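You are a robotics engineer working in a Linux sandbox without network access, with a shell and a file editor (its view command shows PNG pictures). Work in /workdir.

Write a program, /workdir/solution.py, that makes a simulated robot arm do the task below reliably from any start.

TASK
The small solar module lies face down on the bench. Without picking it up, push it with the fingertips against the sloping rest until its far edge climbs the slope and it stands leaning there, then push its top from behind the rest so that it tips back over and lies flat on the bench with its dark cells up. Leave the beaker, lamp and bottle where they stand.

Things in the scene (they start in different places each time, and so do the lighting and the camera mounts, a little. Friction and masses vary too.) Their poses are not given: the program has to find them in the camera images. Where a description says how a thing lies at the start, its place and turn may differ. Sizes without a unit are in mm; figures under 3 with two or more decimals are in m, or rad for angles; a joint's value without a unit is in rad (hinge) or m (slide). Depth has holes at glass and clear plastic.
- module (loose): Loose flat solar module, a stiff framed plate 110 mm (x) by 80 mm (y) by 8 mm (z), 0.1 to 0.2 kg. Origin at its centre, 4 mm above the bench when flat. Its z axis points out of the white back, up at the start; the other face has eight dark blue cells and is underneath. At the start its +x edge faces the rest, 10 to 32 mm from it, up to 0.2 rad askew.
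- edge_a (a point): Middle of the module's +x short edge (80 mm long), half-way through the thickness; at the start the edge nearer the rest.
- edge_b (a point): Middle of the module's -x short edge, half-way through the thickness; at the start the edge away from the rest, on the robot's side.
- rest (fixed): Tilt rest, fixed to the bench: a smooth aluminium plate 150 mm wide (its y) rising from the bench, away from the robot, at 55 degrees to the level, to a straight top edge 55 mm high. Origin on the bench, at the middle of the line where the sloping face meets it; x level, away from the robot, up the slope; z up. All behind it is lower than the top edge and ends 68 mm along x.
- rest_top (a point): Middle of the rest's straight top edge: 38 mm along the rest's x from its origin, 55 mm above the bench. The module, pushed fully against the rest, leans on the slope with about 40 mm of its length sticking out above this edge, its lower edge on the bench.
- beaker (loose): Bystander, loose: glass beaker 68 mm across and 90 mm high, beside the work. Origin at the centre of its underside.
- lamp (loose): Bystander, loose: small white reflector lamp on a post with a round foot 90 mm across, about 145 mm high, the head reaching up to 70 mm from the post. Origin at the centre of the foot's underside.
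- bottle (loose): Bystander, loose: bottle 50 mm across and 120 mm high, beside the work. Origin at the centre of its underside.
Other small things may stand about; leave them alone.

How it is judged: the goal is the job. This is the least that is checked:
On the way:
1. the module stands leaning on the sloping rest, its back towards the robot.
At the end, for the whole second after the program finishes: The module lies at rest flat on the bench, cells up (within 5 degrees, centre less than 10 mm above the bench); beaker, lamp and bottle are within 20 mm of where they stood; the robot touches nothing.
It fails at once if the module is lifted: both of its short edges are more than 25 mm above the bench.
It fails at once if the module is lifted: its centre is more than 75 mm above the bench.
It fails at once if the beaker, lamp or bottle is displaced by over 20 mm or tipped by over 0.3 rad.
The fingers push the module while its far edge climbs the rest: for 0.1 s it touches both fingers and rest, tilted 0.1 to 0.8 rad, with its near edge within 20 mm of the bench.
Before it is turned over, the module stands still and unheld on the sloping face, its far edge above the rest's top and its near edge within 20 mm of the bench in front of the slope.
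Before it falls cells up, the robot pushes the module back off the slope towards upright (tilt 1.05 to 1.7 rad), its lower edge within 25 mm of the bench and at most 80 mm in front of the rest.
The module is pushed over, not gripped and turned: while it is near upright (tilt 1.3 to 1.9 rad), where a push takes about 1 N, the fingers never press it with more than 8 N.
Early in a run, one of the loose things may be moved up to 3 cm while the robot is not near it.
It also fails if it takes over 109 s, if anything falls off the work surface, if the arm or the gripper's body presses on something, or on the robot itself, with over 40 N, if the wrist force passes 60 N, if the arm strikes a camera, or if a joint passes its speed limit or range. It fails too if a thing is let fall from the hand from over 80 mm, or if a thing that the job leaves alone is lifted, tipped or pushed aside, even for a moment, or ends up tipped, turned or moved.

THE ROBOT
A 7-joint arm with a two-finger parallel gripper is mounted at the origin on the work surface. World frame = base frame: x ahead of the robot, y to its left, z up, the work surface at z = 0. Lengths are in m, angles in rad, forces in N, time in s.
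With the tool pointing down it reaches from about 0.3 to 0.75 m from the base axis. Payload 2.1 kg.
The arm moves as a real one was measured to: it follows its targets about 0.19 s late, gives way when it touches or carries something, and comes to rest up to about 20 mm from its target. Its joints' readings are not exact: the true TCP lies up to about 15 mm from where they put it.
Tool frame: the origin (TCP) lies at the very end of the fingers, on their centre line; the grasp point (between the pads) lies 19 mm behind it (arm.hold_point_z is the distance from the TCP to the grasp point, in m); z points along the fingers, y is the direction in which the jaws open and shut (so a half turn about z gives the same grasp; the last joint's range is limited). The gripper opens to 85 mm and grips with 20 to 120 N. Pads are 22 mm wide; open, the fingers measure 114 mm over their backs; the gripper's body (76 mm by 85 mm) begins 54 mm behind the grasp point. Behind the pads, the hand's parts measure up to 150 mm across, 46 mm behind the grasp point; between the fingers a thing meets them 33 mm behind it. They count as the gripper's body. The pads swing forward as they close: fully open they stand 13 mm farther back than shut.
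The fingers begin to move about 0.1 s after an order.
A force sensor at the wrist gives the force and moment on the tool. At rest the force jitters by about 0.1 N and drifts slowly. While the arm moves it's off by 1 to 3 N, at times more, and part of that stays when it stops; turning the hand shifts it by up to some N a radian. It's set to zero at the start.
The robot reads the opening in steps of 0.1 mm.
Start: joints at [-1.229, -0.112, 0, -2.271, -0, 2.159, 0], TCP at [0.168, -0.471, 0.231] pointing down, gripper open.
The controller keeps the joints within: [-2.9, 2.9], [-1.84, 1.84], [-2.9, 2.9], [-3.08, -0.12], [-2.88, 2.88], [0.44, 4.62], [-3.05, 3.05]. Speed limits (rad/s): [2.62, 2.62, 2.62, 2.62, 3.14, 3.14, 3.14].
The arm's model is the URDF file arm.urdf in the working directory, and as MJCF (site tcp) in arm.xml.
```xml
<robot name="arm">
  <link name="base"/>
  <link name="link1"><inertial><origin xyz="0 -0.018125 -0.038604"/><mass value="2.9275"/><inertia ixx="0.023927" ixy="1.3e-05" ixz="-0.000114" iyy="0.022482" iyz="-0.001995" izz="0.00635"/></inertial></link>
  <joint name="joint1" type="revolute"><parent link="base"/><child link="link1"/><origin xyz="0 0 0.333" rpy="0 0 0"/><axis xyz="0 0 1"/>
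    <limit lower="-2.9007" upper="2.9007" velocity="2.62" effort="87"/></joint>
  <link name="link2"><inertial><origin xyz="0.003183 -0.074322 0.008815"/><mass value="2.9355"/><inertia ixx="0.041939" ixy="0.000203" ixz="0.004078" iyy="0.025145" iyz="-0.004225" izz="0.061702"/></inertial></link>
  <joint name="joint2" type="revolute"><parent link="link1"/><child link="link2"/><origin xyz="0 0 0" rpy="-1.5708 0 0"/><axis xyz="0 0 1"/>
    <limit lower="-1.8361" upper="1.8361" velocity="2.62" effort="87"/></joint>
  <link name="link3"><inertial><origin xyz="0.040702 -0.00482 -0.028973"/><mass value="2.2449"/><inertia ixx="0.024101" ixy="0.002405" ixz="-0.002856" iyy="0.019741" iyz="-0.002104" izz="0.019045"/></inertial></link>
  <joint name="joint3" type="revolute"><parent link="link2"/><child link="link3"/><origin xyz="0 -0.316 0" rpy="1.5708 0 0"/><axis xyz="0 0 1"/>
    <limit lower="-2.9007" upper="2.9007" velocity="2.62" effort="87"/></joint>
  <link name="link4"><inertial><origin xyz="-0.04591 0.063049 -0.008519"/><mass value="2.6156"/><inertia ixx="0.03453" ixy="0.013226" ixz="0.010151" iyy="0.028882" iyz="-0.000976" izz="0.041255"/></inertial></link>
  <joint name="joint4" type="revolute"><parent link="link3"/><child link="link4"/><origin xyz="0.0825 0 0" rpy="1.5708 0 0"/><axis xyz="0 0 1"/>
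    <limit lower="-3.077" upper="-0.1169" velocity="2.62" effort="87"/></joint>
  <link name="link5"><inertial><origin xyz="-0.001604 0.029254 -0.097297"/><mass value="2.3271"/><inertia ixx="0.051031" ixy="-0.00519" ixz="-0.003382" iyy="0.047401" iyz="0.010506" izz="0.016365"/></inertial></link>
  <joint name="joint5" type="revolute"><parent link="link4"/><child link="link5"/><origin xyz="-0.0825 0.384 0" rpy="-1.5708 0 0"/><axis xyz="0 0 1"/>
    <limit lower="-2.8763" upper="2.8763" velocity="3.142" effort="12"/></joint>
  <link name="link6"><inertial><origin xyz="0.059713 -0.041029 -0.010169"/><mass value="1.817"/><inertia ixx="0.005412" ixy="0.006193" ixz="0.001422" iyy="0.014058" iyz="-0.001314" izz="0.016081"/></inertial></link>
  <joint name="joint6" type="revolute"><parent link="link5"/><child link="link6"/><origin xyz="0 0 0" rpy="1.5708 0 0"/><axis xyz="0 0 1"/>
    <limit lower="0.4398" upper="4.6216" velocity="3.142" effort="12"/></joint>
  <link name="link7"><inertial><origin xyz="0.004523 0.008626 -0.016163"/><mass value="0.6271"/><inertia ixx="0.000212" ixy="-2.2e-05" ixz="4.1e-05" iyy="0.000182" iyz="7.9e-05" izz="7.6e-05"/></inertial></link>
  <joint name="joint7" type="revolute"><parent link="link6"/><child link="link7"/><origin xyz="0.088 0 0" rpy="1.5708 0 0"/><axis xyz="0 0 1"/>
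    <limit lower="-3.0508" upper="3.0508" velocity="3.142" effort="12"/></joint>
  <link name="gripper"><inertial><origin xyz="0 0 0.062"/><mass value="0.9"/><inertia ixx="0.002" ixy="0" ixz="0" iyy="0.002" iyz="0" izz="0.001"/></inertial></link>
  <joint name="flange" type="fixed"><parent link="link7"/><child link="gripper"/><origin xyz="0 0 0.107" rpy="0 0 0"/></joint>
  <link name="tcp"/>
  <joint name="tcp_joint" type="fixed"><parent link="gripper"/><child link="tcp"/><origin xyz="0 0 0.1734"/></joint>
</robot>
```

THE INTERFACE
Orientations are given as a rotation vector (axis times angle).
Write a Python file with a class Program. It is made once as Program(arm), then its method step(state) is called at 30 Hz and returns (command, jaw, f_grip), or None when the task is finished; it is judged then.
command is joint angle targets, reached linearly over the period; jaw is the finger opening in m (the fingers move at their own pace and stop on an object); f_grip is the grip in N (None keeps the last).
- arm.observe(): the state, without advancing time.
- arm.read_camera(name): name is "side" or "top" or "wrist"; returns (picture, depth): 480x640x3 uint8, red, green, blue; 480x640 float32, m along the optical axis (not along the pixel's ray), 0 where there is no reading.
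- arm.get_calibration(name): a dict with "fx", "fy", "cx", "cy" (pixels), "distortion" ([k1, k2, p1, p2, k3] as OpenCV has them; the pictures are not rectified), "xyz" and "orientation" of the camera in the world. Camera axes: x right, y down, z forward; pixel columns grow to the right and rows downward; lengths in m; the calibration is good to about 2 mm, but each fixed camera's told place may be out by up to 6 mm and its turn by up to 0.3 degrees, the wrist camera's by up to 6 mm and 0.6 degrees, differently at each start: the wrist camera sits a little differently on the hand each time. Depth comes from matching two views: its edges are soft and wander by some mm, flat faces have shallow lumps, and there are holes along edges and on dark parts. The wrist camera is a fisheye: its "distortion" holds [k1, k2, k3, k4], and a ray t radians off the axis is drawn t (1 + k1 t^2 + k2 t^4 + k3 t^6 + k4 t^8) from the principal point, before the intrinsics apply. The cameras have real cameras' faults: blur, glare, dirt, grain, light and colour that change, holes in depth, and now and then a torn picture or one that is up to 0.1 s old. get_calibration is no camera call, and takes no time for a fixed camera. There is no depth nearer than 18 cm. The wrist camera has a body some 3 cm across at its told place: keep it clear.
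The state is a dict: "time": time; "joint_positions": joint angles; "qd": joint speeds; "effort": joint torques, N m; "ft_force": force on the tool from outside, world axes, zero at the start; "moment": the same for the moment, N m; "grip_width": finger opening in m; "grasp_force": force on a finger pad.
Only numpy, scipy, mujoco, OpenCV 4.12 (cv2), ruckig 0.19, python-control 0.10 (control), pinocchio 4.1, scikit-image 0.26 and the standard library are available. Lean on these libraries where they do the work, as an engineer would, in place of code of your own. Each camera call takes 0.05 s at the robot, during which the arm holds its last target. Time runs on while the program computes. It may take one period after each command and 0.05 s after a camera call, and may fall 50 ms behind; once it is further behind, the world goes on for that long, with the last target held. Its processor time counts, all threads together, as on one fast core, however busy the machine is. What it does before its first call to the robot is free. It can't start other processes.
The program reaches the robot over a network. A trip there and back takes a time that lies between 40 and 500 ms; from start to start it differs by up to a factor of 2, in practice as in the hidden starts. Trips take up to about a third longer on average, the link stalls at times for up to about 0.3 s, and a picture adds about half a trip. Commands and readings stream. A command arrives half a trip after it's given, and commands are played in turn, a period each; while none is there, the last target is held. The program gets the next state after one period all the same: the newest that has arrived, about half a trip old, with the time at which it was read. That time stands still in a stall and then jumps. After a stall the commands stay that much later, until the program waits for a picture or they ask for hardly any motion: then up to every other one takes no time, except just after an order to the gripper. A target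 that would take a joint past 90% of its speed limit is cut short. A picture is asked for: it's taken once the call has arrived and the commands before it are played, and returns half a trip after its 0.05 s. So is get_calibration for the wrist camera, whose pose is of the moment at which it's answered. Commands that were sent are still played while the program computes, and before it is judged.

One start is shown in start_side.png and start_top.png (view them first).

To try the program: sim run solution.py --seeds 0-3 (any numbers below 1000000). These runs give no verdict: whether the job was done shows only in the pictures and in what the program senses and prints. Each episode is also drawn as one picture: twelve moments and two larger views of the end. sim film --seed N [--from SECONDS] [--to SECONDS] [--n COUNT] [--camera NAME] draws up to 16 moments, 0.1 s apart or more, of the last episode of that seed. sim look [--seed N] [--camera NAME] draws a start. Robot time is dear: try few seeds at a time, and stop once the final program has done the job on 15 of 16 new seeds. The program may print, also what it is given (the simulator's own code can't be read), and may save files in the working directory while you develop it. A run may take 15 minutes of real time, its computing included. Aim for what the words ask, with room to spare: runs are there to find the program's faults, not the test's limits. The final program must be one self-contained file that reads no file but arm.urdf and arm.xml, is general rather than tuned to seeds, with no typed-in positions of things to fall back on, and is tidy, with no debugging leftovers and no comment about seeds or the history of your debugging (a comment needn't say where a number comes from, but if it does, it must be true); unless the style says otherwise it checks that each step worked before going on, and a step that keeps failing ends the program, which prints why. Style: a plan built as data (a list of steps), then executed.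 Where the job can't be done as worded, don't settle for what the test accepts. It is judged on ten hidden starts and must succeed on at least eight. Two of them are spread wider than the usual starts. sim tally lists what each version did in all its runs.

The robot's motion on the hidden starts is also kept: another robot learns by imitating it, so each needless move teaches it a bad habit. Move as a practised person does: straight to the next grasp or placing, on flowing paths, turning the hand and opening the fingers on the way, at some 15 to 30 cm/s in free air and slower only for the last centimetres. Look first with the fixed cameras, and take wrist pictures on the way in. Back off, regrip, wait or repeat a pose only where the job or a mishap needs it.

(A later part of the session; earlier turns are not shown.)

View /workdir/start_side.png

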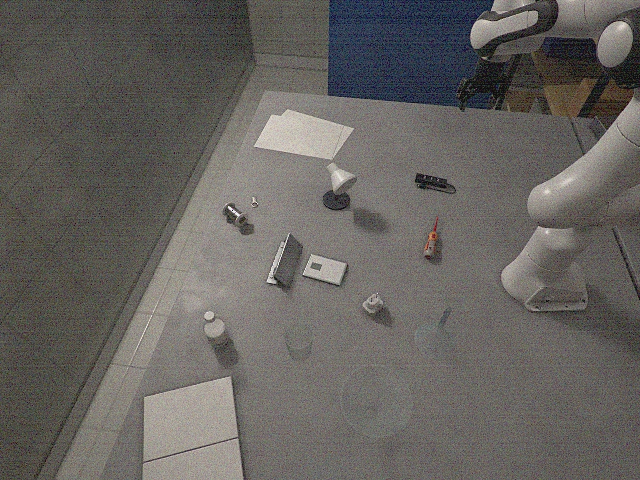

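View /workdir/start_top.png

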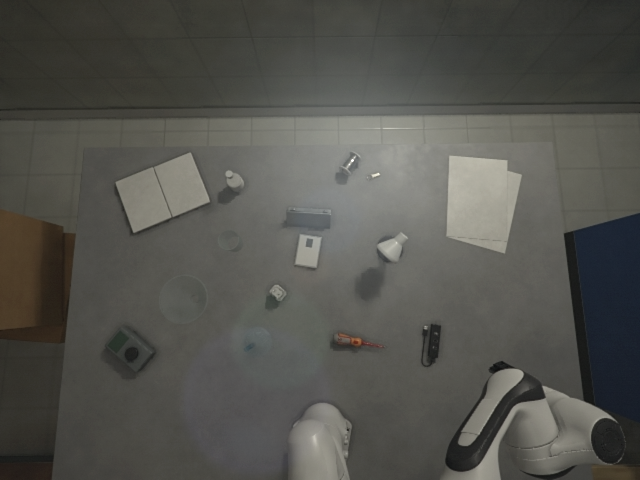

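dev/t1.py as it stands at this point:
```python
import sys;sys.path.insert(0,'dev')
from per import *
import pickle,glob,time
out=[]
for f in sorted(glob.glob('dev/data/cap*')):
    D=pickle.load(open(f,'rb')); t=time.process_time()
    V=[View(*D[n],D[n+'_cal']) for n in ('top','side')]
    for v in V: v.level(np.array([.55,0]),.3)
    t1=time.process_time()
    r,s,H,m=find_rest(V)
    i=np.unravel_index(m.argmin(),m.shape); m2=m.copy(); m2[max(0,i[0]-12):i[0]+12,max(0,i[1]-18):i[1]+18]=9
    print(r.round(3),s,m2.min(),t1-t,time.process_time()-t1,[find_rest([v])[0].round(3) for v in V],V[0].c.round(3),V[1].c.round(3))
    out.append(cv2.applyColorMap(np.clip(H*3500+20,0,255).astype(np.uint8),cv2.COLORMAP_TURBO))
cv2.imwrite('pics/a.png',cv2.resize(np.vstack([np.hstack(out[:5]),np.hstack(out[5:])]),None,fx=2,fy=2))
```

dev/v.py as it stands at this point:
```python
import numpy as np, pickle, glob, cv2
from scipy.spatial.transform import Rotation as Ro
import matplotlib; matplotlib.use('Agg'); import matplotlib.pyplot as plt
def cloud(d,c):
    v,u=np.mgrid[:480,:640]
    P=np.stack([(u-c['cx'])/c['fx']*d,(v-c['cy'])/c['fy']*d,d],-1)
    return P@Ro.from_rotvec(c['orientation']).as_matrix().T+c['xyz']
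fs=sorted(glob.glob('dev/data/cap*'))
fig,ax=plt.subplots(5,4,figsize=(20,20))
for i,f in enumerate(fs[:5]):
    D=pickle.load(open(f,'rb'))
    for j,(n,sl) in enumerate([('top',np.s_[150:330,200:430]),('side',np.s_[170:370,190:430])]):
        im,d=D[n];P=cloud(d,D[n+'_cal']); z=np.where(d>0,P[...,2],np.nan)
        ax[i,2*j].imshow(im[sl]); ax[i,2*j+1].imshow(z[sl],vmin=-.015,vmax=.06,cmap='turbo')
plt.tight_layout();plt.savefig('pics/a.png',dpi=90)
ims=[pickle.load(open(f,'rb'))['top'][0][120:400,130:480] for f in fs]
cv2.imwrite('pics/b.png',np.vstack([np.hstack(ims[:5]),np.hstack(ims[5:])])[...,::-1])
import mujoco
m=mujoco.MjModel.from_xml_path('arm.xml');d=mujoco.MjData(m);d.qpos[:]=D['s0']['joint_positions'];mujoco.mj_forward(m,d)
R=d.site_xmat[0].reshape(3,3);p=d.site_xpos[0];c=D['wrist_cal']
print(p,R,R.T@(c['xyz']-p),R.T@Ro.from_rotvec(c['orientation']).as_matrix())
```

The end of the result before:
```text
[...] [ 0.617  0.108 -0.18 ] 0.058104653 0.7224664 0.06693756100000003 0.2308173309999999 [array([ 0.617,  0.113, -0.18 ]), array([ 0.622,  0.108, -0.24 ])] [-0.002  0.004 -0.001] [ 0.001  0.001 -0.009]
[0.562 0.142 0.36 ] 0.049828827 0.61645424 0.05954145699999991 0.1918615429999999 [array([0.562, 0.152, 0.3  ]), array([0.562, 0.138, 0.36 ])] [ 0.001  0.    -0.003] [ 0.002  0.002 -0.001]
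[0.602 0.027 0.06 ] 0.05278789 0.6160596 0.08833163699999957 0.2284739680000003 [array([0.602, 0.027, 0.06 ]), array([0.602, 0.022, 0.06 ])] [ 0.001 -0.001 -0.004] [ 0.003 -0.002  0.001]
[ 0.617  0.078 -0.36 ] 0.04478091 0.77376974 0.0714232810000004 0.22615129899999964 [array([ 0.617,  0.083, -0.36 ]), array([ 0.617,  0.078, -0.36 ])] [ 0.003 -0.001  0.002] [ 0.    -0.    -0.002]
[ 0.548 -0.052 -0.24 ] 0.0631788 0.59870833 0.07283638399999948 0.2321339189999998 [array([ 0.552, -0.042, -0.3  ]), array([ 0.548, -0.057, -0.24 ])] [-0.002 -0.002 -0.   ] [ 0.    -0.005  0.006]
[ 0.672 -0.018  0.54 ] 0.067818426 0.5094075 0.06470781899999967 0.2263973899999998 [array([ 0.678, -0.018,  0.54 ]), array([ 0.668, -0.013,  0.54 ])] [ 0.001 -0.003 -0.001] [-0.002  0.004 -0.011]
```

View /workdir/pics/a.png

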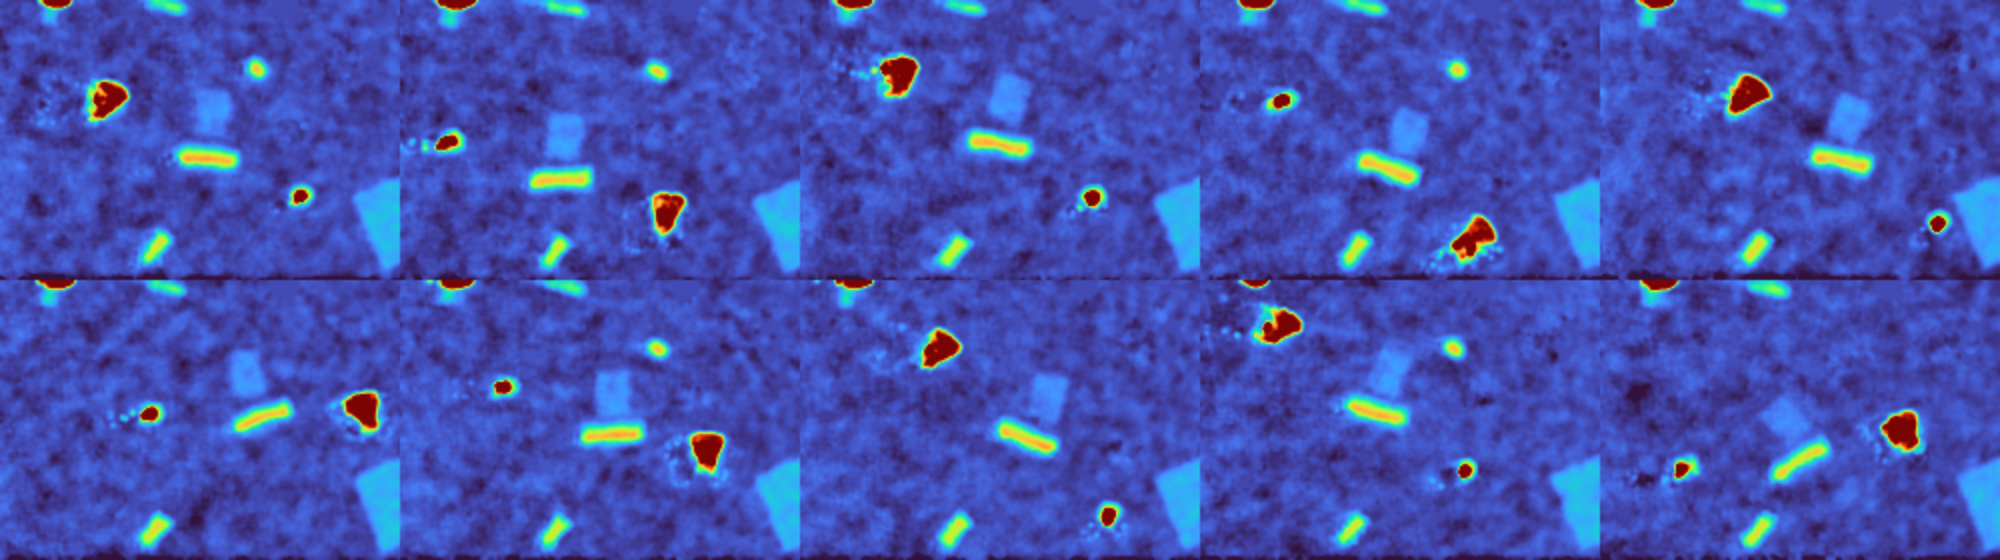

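```bash
cd /workdir; cat dev/per.py > dev/exp1.py; cat >> dev/exp1.py <<'E'
import mujoco,pickle,os
class Kin:
    def __init__(s):
        s.m=mujoco.MjModel.from_xml_path('arm.xml'); s.d=mujoco.MjData(s.m)
    def fk(s,q):
        s.d.qpos[:]=q; mujoco.mj_kinematics(s.m,s.d); mujoco.mj_comPos(s.m,s.d)
        return s.d.site_xpos[0].copy(),s.d.site_xmat[0].reshape(3,3).copy()
    def jac(s):
        J=np.zeros((6,7)); mujoco.mj_jacSite(s.m,s.d,J[:3],J[3:],0); return J
    def ik(s,p,R,q):
        q=q.copy(); k=[0,1,3,4,5,6]
        for _ in range(20):
            pp,RR=s.fk(q); e=np.r_[p-pp,Rotation.from_matrix(R@RR.T).as_rotvec()]
            if np.abs(e).max()<1e-5: break
            J=s.jac()[:,k]; q[k]+=J.T@np.linalg.solve(J@J.T+1e-5*np.eye(6),e)
        return q
def ori(yaw,tilt): return Rotation.from_euler('ZYX',[yaw,-tilt,np.pi]).as_matrix()
class Program:
    def __init__(s,arm):
        s.arm=arm; s.k=Kin(); s.log=[]; s.D={}; s.g=s.run(); s.jaw=.085; s.tag=''
    def step(s,st):
        s.st=st; r=next(s.g,None)
        if r is None:
            pickle.dump((s.D,s.log),open('dev/data/exp_%d.pkl'%len([f for f in os.listdir('dev/data') if f.startswith('exp')]),'wb')); return None
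        s.log.append((st,s.q.copy(),s.x.copy(),s.tag)); return s.q,s.jaw,40
    def go(s,x,T,stop=None,lin=False):
        x0=s.x.copy(); n=int(T*30)
        for i in range(1,n+1):
            u=i/n; s.x=x0+(x-x0)*(u if lin else u**3*(10-15*u+6*u*u)); s.q=s.k.ik(s.x[:3],ori(*s.x[3:]),s.q); yield 1
            if stop and stop(): return
    def shot(s,key,n):
        s.D[key]=s.arm.read_camera(n)+(s.arm.get_calibration(n),s.arm.observe())
    def run(s):
        s.q=np.array([-1.229, -0.112, 0, -2.271, -0, 2.159, 0.]); p,R=s.k.fk(s.q); s.x=np.r_[p,-1.229,0]
        V=[]
        for n in ('top','side'):
            s.shot(n,n); V.append(View(*s.D[n][:3])); V[-1].level(np.array([.55,0]),.3)
        r=find_rest(V)[0]; s.D['rest']=r
        at=lambda x,y,z,t=0: np.r_[r[:2]+rot2(r[2])@[x,y],z,r[2],t]
        s.tag='transit'; yield from s.go(at(-.12,0,.22),3); yield from s.go(s.x,.4); s.shot('w0','wrist')
        s.jaw=.04
        s.tag='l2'; yield from s.go(at(-.17,0,.14,.3),1.5); yield from s.go(s.x,.4); s.shot('w1','wrist')
        s.tag='down'; yield from s.go(at(-.175,0,.03),1.5); yield from s.go(s.x,1);s.shot('w2','wrist')
        f0=s.st['ft_force'].copy()
        s.tag='touch'; yield from s.go(at(-.175,0,-.03),6,lambda:s.st['ft_force'][2]-f0[2]>4,True); yield from s.go(s.x,1.2)
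        z=s.x[2]; pm=s.k.fk(s.st['joint_positions'])[0]; print('touch',s.x,pm,s.st['ft_force']-f0)
        s.tag='push'; yield from s.go(at(-.16,0,z+.004),.7,None,True); f0=s.st['ft_force'].copy()
        d=rot2(r[2])[:,0]
        yield from s.go(at(.0,0,z+.004),7,lambda:-(s.st['ft_force']-f0)[:2]@d>14,True); yield from s.go(s.x,1.)
        s.tag='back'; yield from s.go(s.x+np.r_[-d*.03,.03,0,0],1);yield from s.go(s.x+np.r_[0,0,.1,0,0],1);yield from s.go(s.x,.4)
        s.shot('w3','wrist');s.shot('s3','side');s.shot('t3','top')
E
sim run dev/exp1.py --seeds 0-1
```

```text
seed 0: ran (34.74 s, 0.11 s of it while the program computed)
  peaks (forces smoothed over 0.04 s; joint_speed as a share of its limit): {'wrist_N': 13.58, 'joint_speed': 0.35}
  printed:
    touch [ 0.47871806  0.04414799 -0.004      -0.36        0.        ] [0.47122144 0.04415775 0.00336221] [-3.1441368  -1.00507302  6.64696115]
seed 1: ran (30.86 s, 0.12 s of it while the program computed)
  peaks (forces smoothed over 0.04 s; joint_speed as a share of its limit): {'wrist_N': 14.65, 'joint_speed': 0.36}
  printed:
    touch [ 0.43781491  0.0329937  -0.00333333 -0.06        0.        ] [0.43084802 0.02972227 0.00276331] [-2.87327256 -0.10838662  6.59975092]
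seed 0 drawn, picture: /workdir/pics/film_12_0.png
seed 1 drawn, picture: /workdir/pics/film_12_1.png
2 run
```

View /workdir/pics/film_12_0.png

```bash
cd /workdir; cat > dev/p1.py <<'E'
import sys;sys.path.insert(0,'dev')
from exp1 import *
import matplotlib; matplotlib.use('Agg'); import matplotlib.pyplot as plt
k=Kin(); fig,ax=plt.subplots(4,2,figsize=(20,14)); rows=[]
for j in range(2):
    D,L=pickle.load(open(f'dev/data/exp_{j}.pkl','rb'))
    rows.append(np.hstack([D[w][0] for w in ('w0','w1','w3')]))
    t=np.array([l[0]['time'] for l in L]); P=np.array([k.fk(l[0]['joint_positions'])[0] for l in L]); X=np.array([l[2] for l in L]); F=np.array([l[0]['ft_force'] for l in L])
    r=D['rest']; loc=lambda P: np.c_[(P[:,:2]-r[:2])@rot2(r[2]),P[:,2]]
    ax[0,j].plot(t,loc(P));ax[0,j].plot(t,loc(X[:,:3]),'--');ax[0,j].set_ylim(-.2,.25)
    ax[1,j].plot(t,1e3*(loc(P)-loc(X[:,:3])));ax[1,j].set_ylim(-25,25)
    ax[2,j].plot(t,np.c_[F[:,:2]@rot2(r[2]),F[:,2]])
    ax[3,j].plot(t,np.array([l[0]['joint_positions']-l[1] for l in L]));ax[3,j].set_ylim(-.04,.04);ax[3,j].legend(list('1234567'))
    for a in ax[:,j]: a.grid()
plt.tight_layout();plt.savefig('pics/a.png',dpi=90)
cv2.imwrite('pics/b.png',np.vstack(rows)[...,::-1])
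E
python dev/p1.py
```

View /workdir/pics/a.png

View /workdir/pics/b.png

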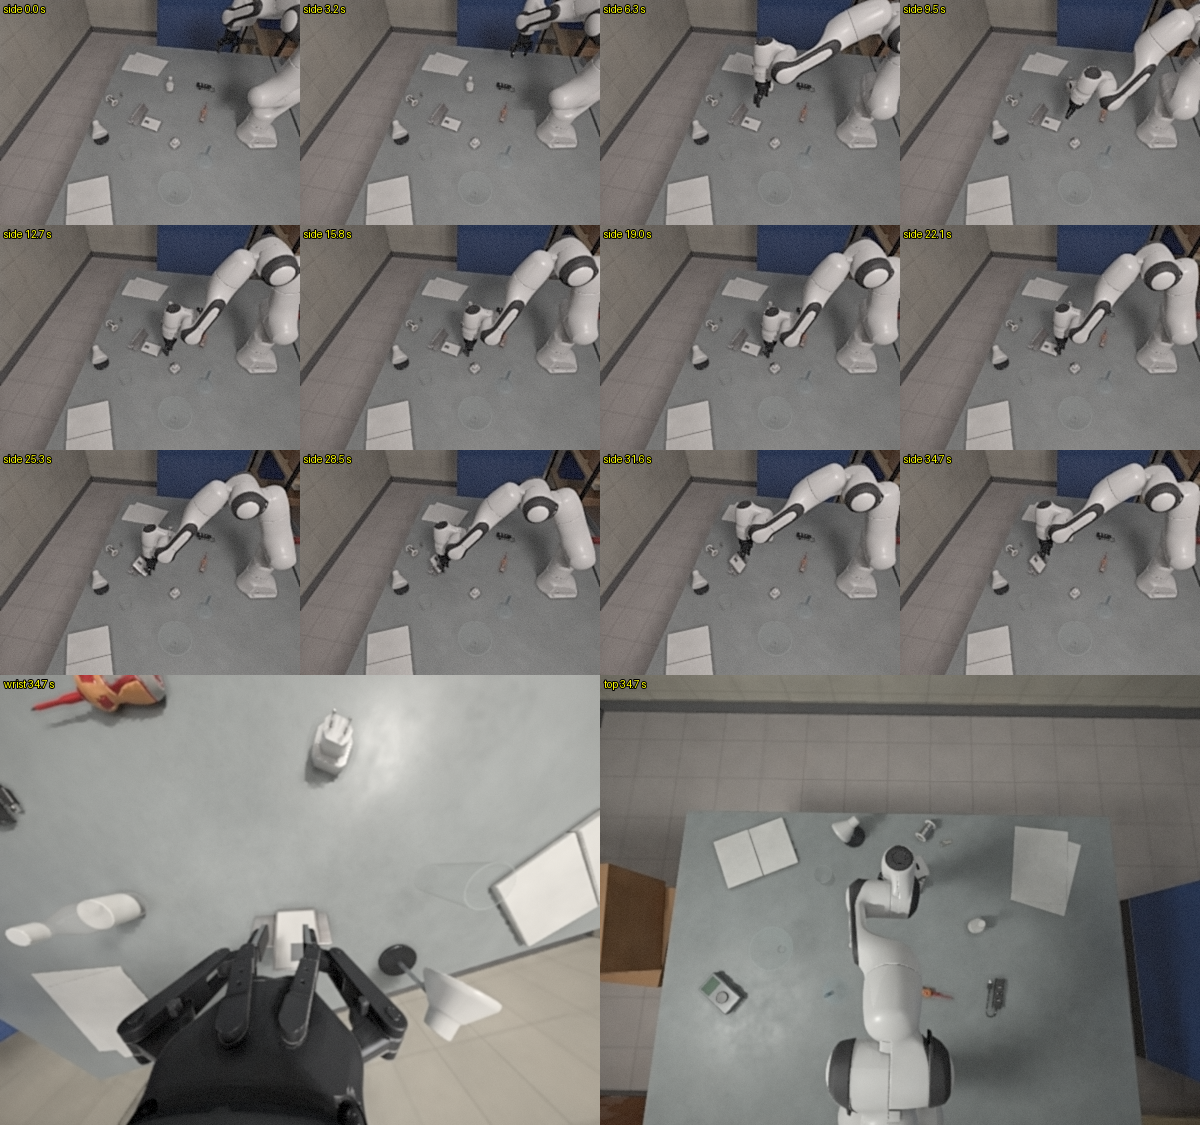

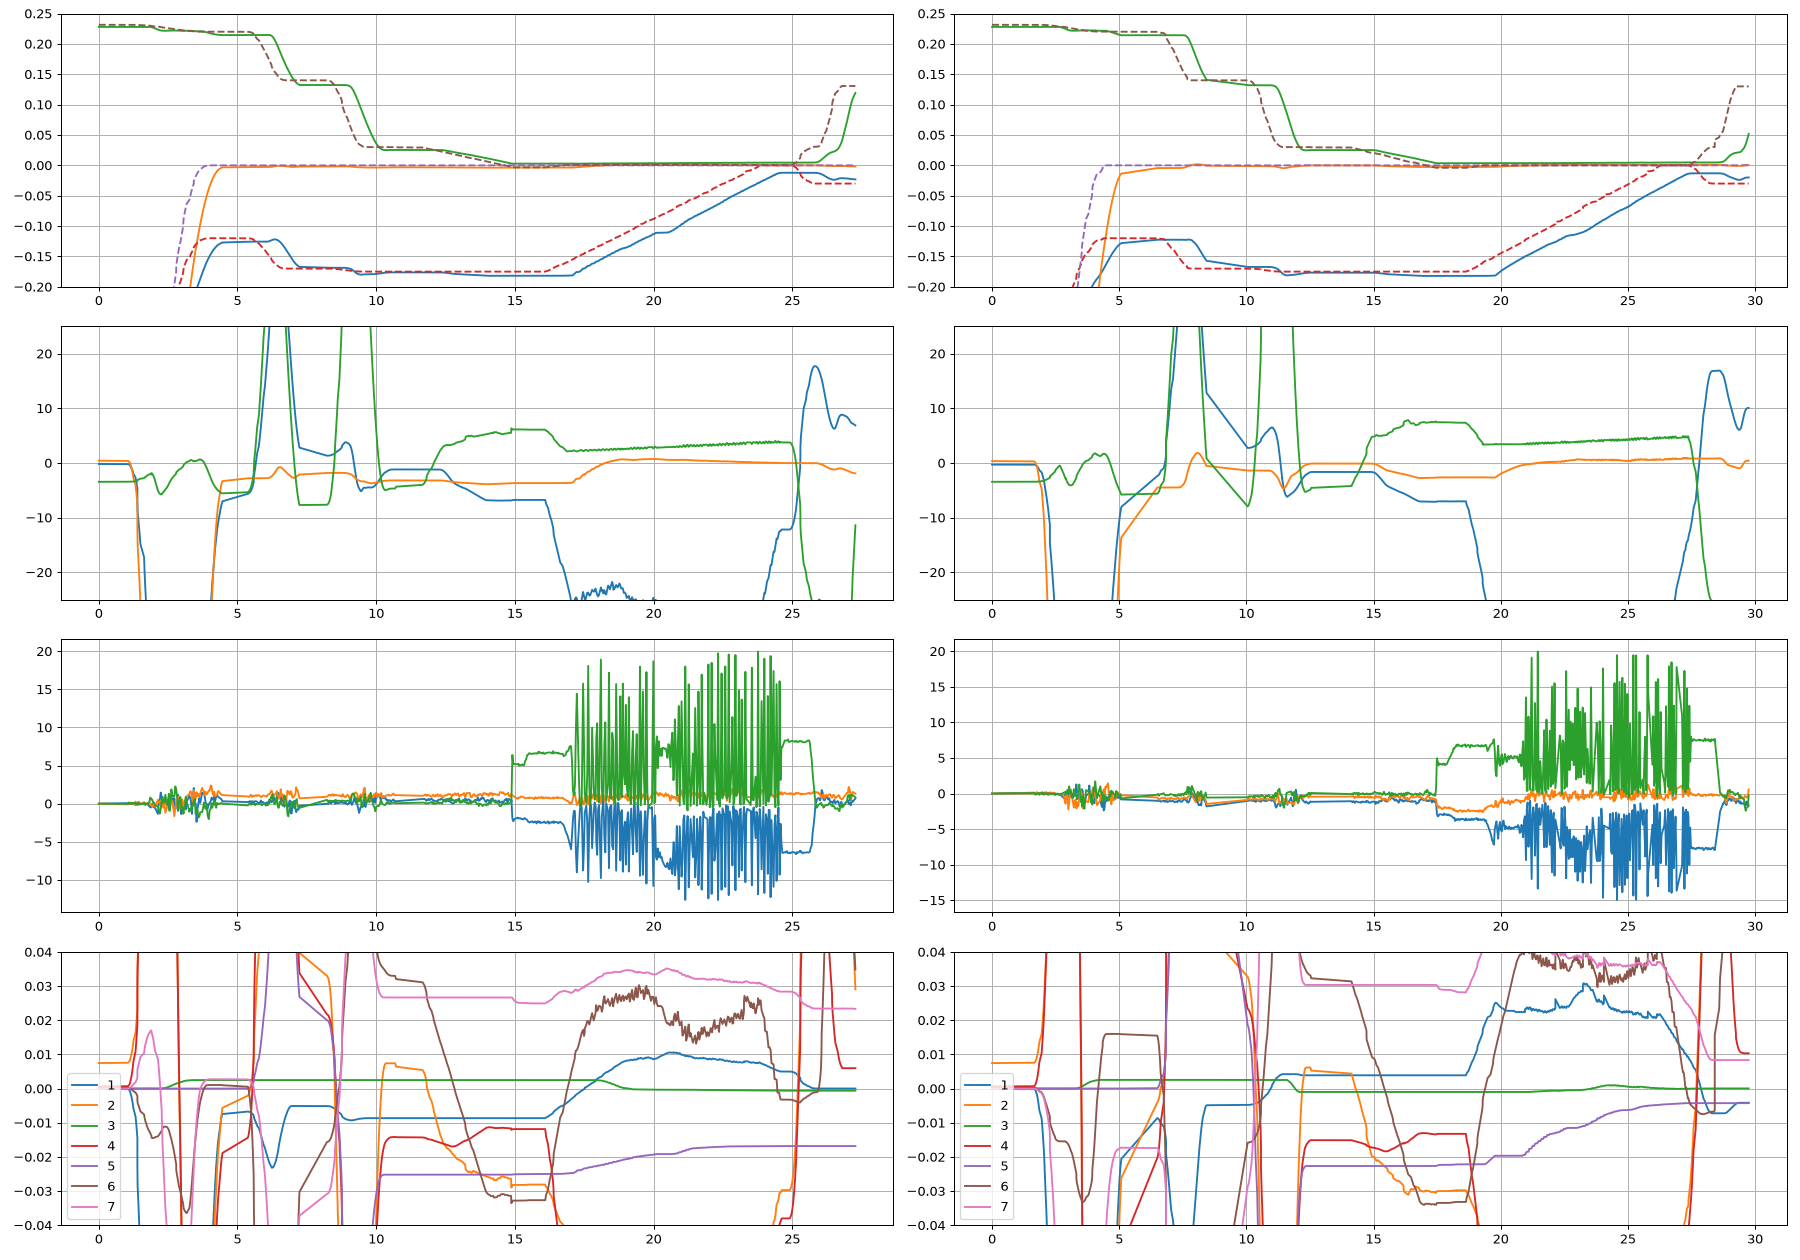

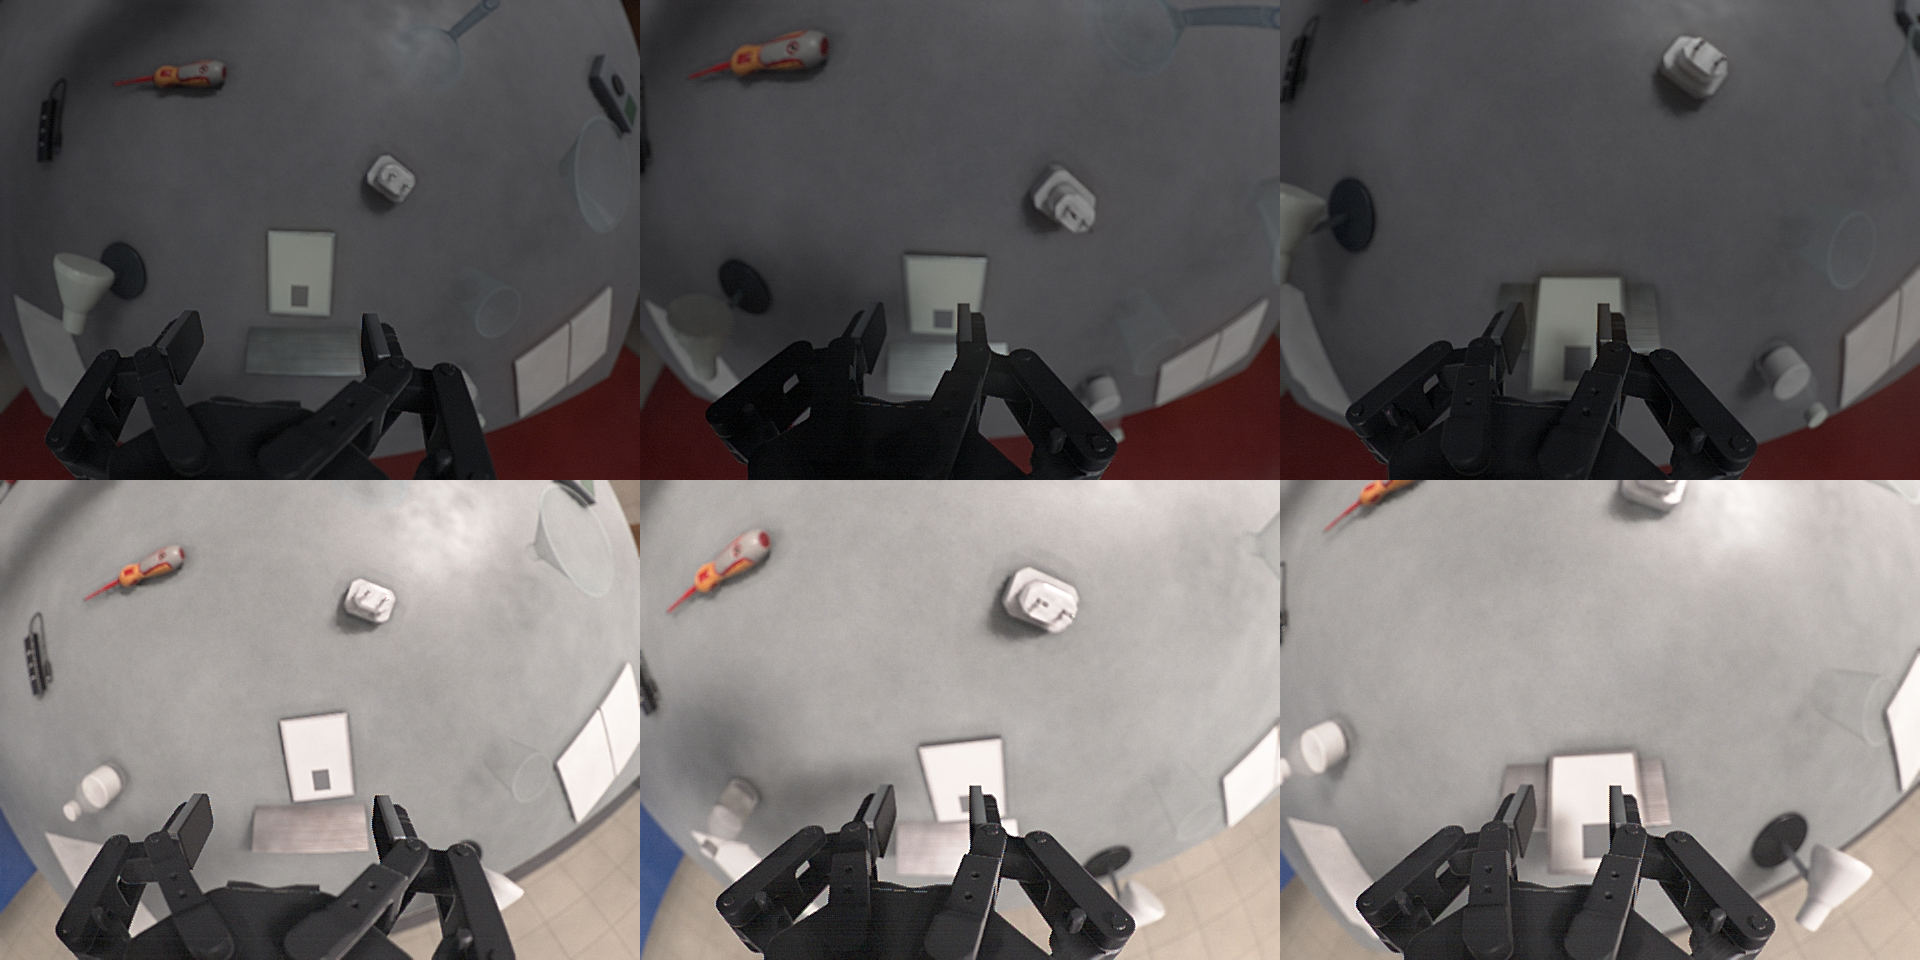

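```bash
cd /workdir; cat > dev/id.py <<'E'
import sys;sys.path.insert(0,'dev')
from exp1 import *
import matplotlib; matplotlib.use('Agg'); import matplotlib.pyplot as plt
np.set_printoptions(precision=3,suppress=True,linewidth=160)
k=Kin()
def grav(q):
    k.d.qpos[:]=q;k.d.qvel[:]=0;mujoco.mj_forward(k.m,k.d);return k.d.qfrc_bias.copy()
A=[];B=[]
fig,ax=plt.subplots(7,2,figsize=(20,18))
for j in range(2):
    D,L=pickle.load(open(f'dev/data/exp_{j}.pkl','rb'))
    Q=np.array([l[1] for l in L]); rows=[]
    for i,l in enumerate(L):
        st=l[0];q=st['joint_positions'];g=grav(q);J=k.jac()
        rows.append(np.r_[st['time'],st['qd'],st['effort']-g,J.T@np.r_[st['ft_force'],0,0,0]])
        if i>25 and np.abs(Q[i-22:i+1]-Q[i]).max()<1e-6 and np.abs(st['qd']).max()<.004 or i==0:
            e=(Q[i] if i else np.array([-1.229, -0.112, 0, -2.271, -0, 2.159, 0.]))-q
            A.append(np.c_[np.diag(e),J.T*(J@e)]);B.append(st['effort']-g)
    for w in ('w0','w1','w2','w3'):
        st=D[w][3]; i=np.searchsorted([l[0]['time'] for l in L],st['time']-.3)-1
        q=st['joint_positions'];g=grav(q);J=k.jac();e=Q[i]-q
        print(w,e,st['effort']-g,np.abs(st['qd']).max())
        A+= [np.c_[np.diag(e),J.T*(J@e)]]*5;B+=[st['effort']-g]*5
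    r=np.array(rows)
    for a in range(7):
        ax[a,j].plot(r[:,0],r[:,8+a]);ax[a,j].plot(r[:,0],np.clip(r[:,1+a]*10,-2,2));ax[a,j].grid()
A=np.vstack(A);B=np.hstack(B); x=np.linalg.lstsq(A,B,rcond=None)[0];print(len(B)/7,x,(A@x-B).reshape(-1,7).std(0),(A@x-B).reshape(-1,7).mean(0))
plt.tight_layout();plt.savefig('pics/a.png',dpi=90)
E
python dev/id.py
```

View /workdir/pics/a.png

```text
w0 [ 0.007  0.002 -0.002  0.015 -0.    -0.001 -0.003] [ 0.763 -1.16   0.37   1.832 -0.017  0.462 -0.178] 0.0007923467846133231
w1 [ 0.005 -0.033 -0.002 -0.022 -0.02   0.016  0.031] [ 0.434 -2.405  0.096 -0.052 -0.676  0.877  0.419] 0.0011007539536313376
w2 [ 0.009 -0.006 -0.002  0.014  0.025 -0.032 -0.027] [ 0.759 -1.063  0.316  1.205  0.754 -0.72  -0.437] 0.0008024184563515758
w3 [-0.    -0.02   0.001 -0.006  0.017 -0.024 -0.023] [ 0.331 -2.091  0.399  0.277  0.594 -0.719 -0.443] 0.0006672156436295416
w0 [ 0.009  0.004 -0.003  0.021 -0.    -0.016  0.017] [ 0.856 -1.064  0.384  1.853  0.146 -0.072  0.291] 0.0008378446093490945
w1 [ 0.005 -0.033 -0.003 -0.023 -0.019  0.016  0.029] [ 0.546 -2.612  0.224 -0.075 -0.649  0.879  0.425] 0.0005169214733321257
w2 [-0.004 -0.005  0.001  0.015  0.023 -0.032 -0.03 ] [-0.459 -1.132 -0.238  1.269  0.762 -0.714 -0.44 ] 0.0006981856205446283
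w3 [ 0.004 -0.017 -0.    -0.008  0.004 -0.02  -0.008] [ 0.966 -1.639  0.81  -0.048  0.101 -0.691 -0.26 ] 0.0010519759605382597
83.0 [ 61.831  31.282  -2.842  38.925  33.883  28.157  16.013 166.079 245.044 361.926 -17.949  -1.244  -2.044] [0.129 0.063 0.131 0.083 0.076 0.045 0.062] [ 0.095  0.118  0.038  0.097 -0.002  0.008  0.02 ]
```

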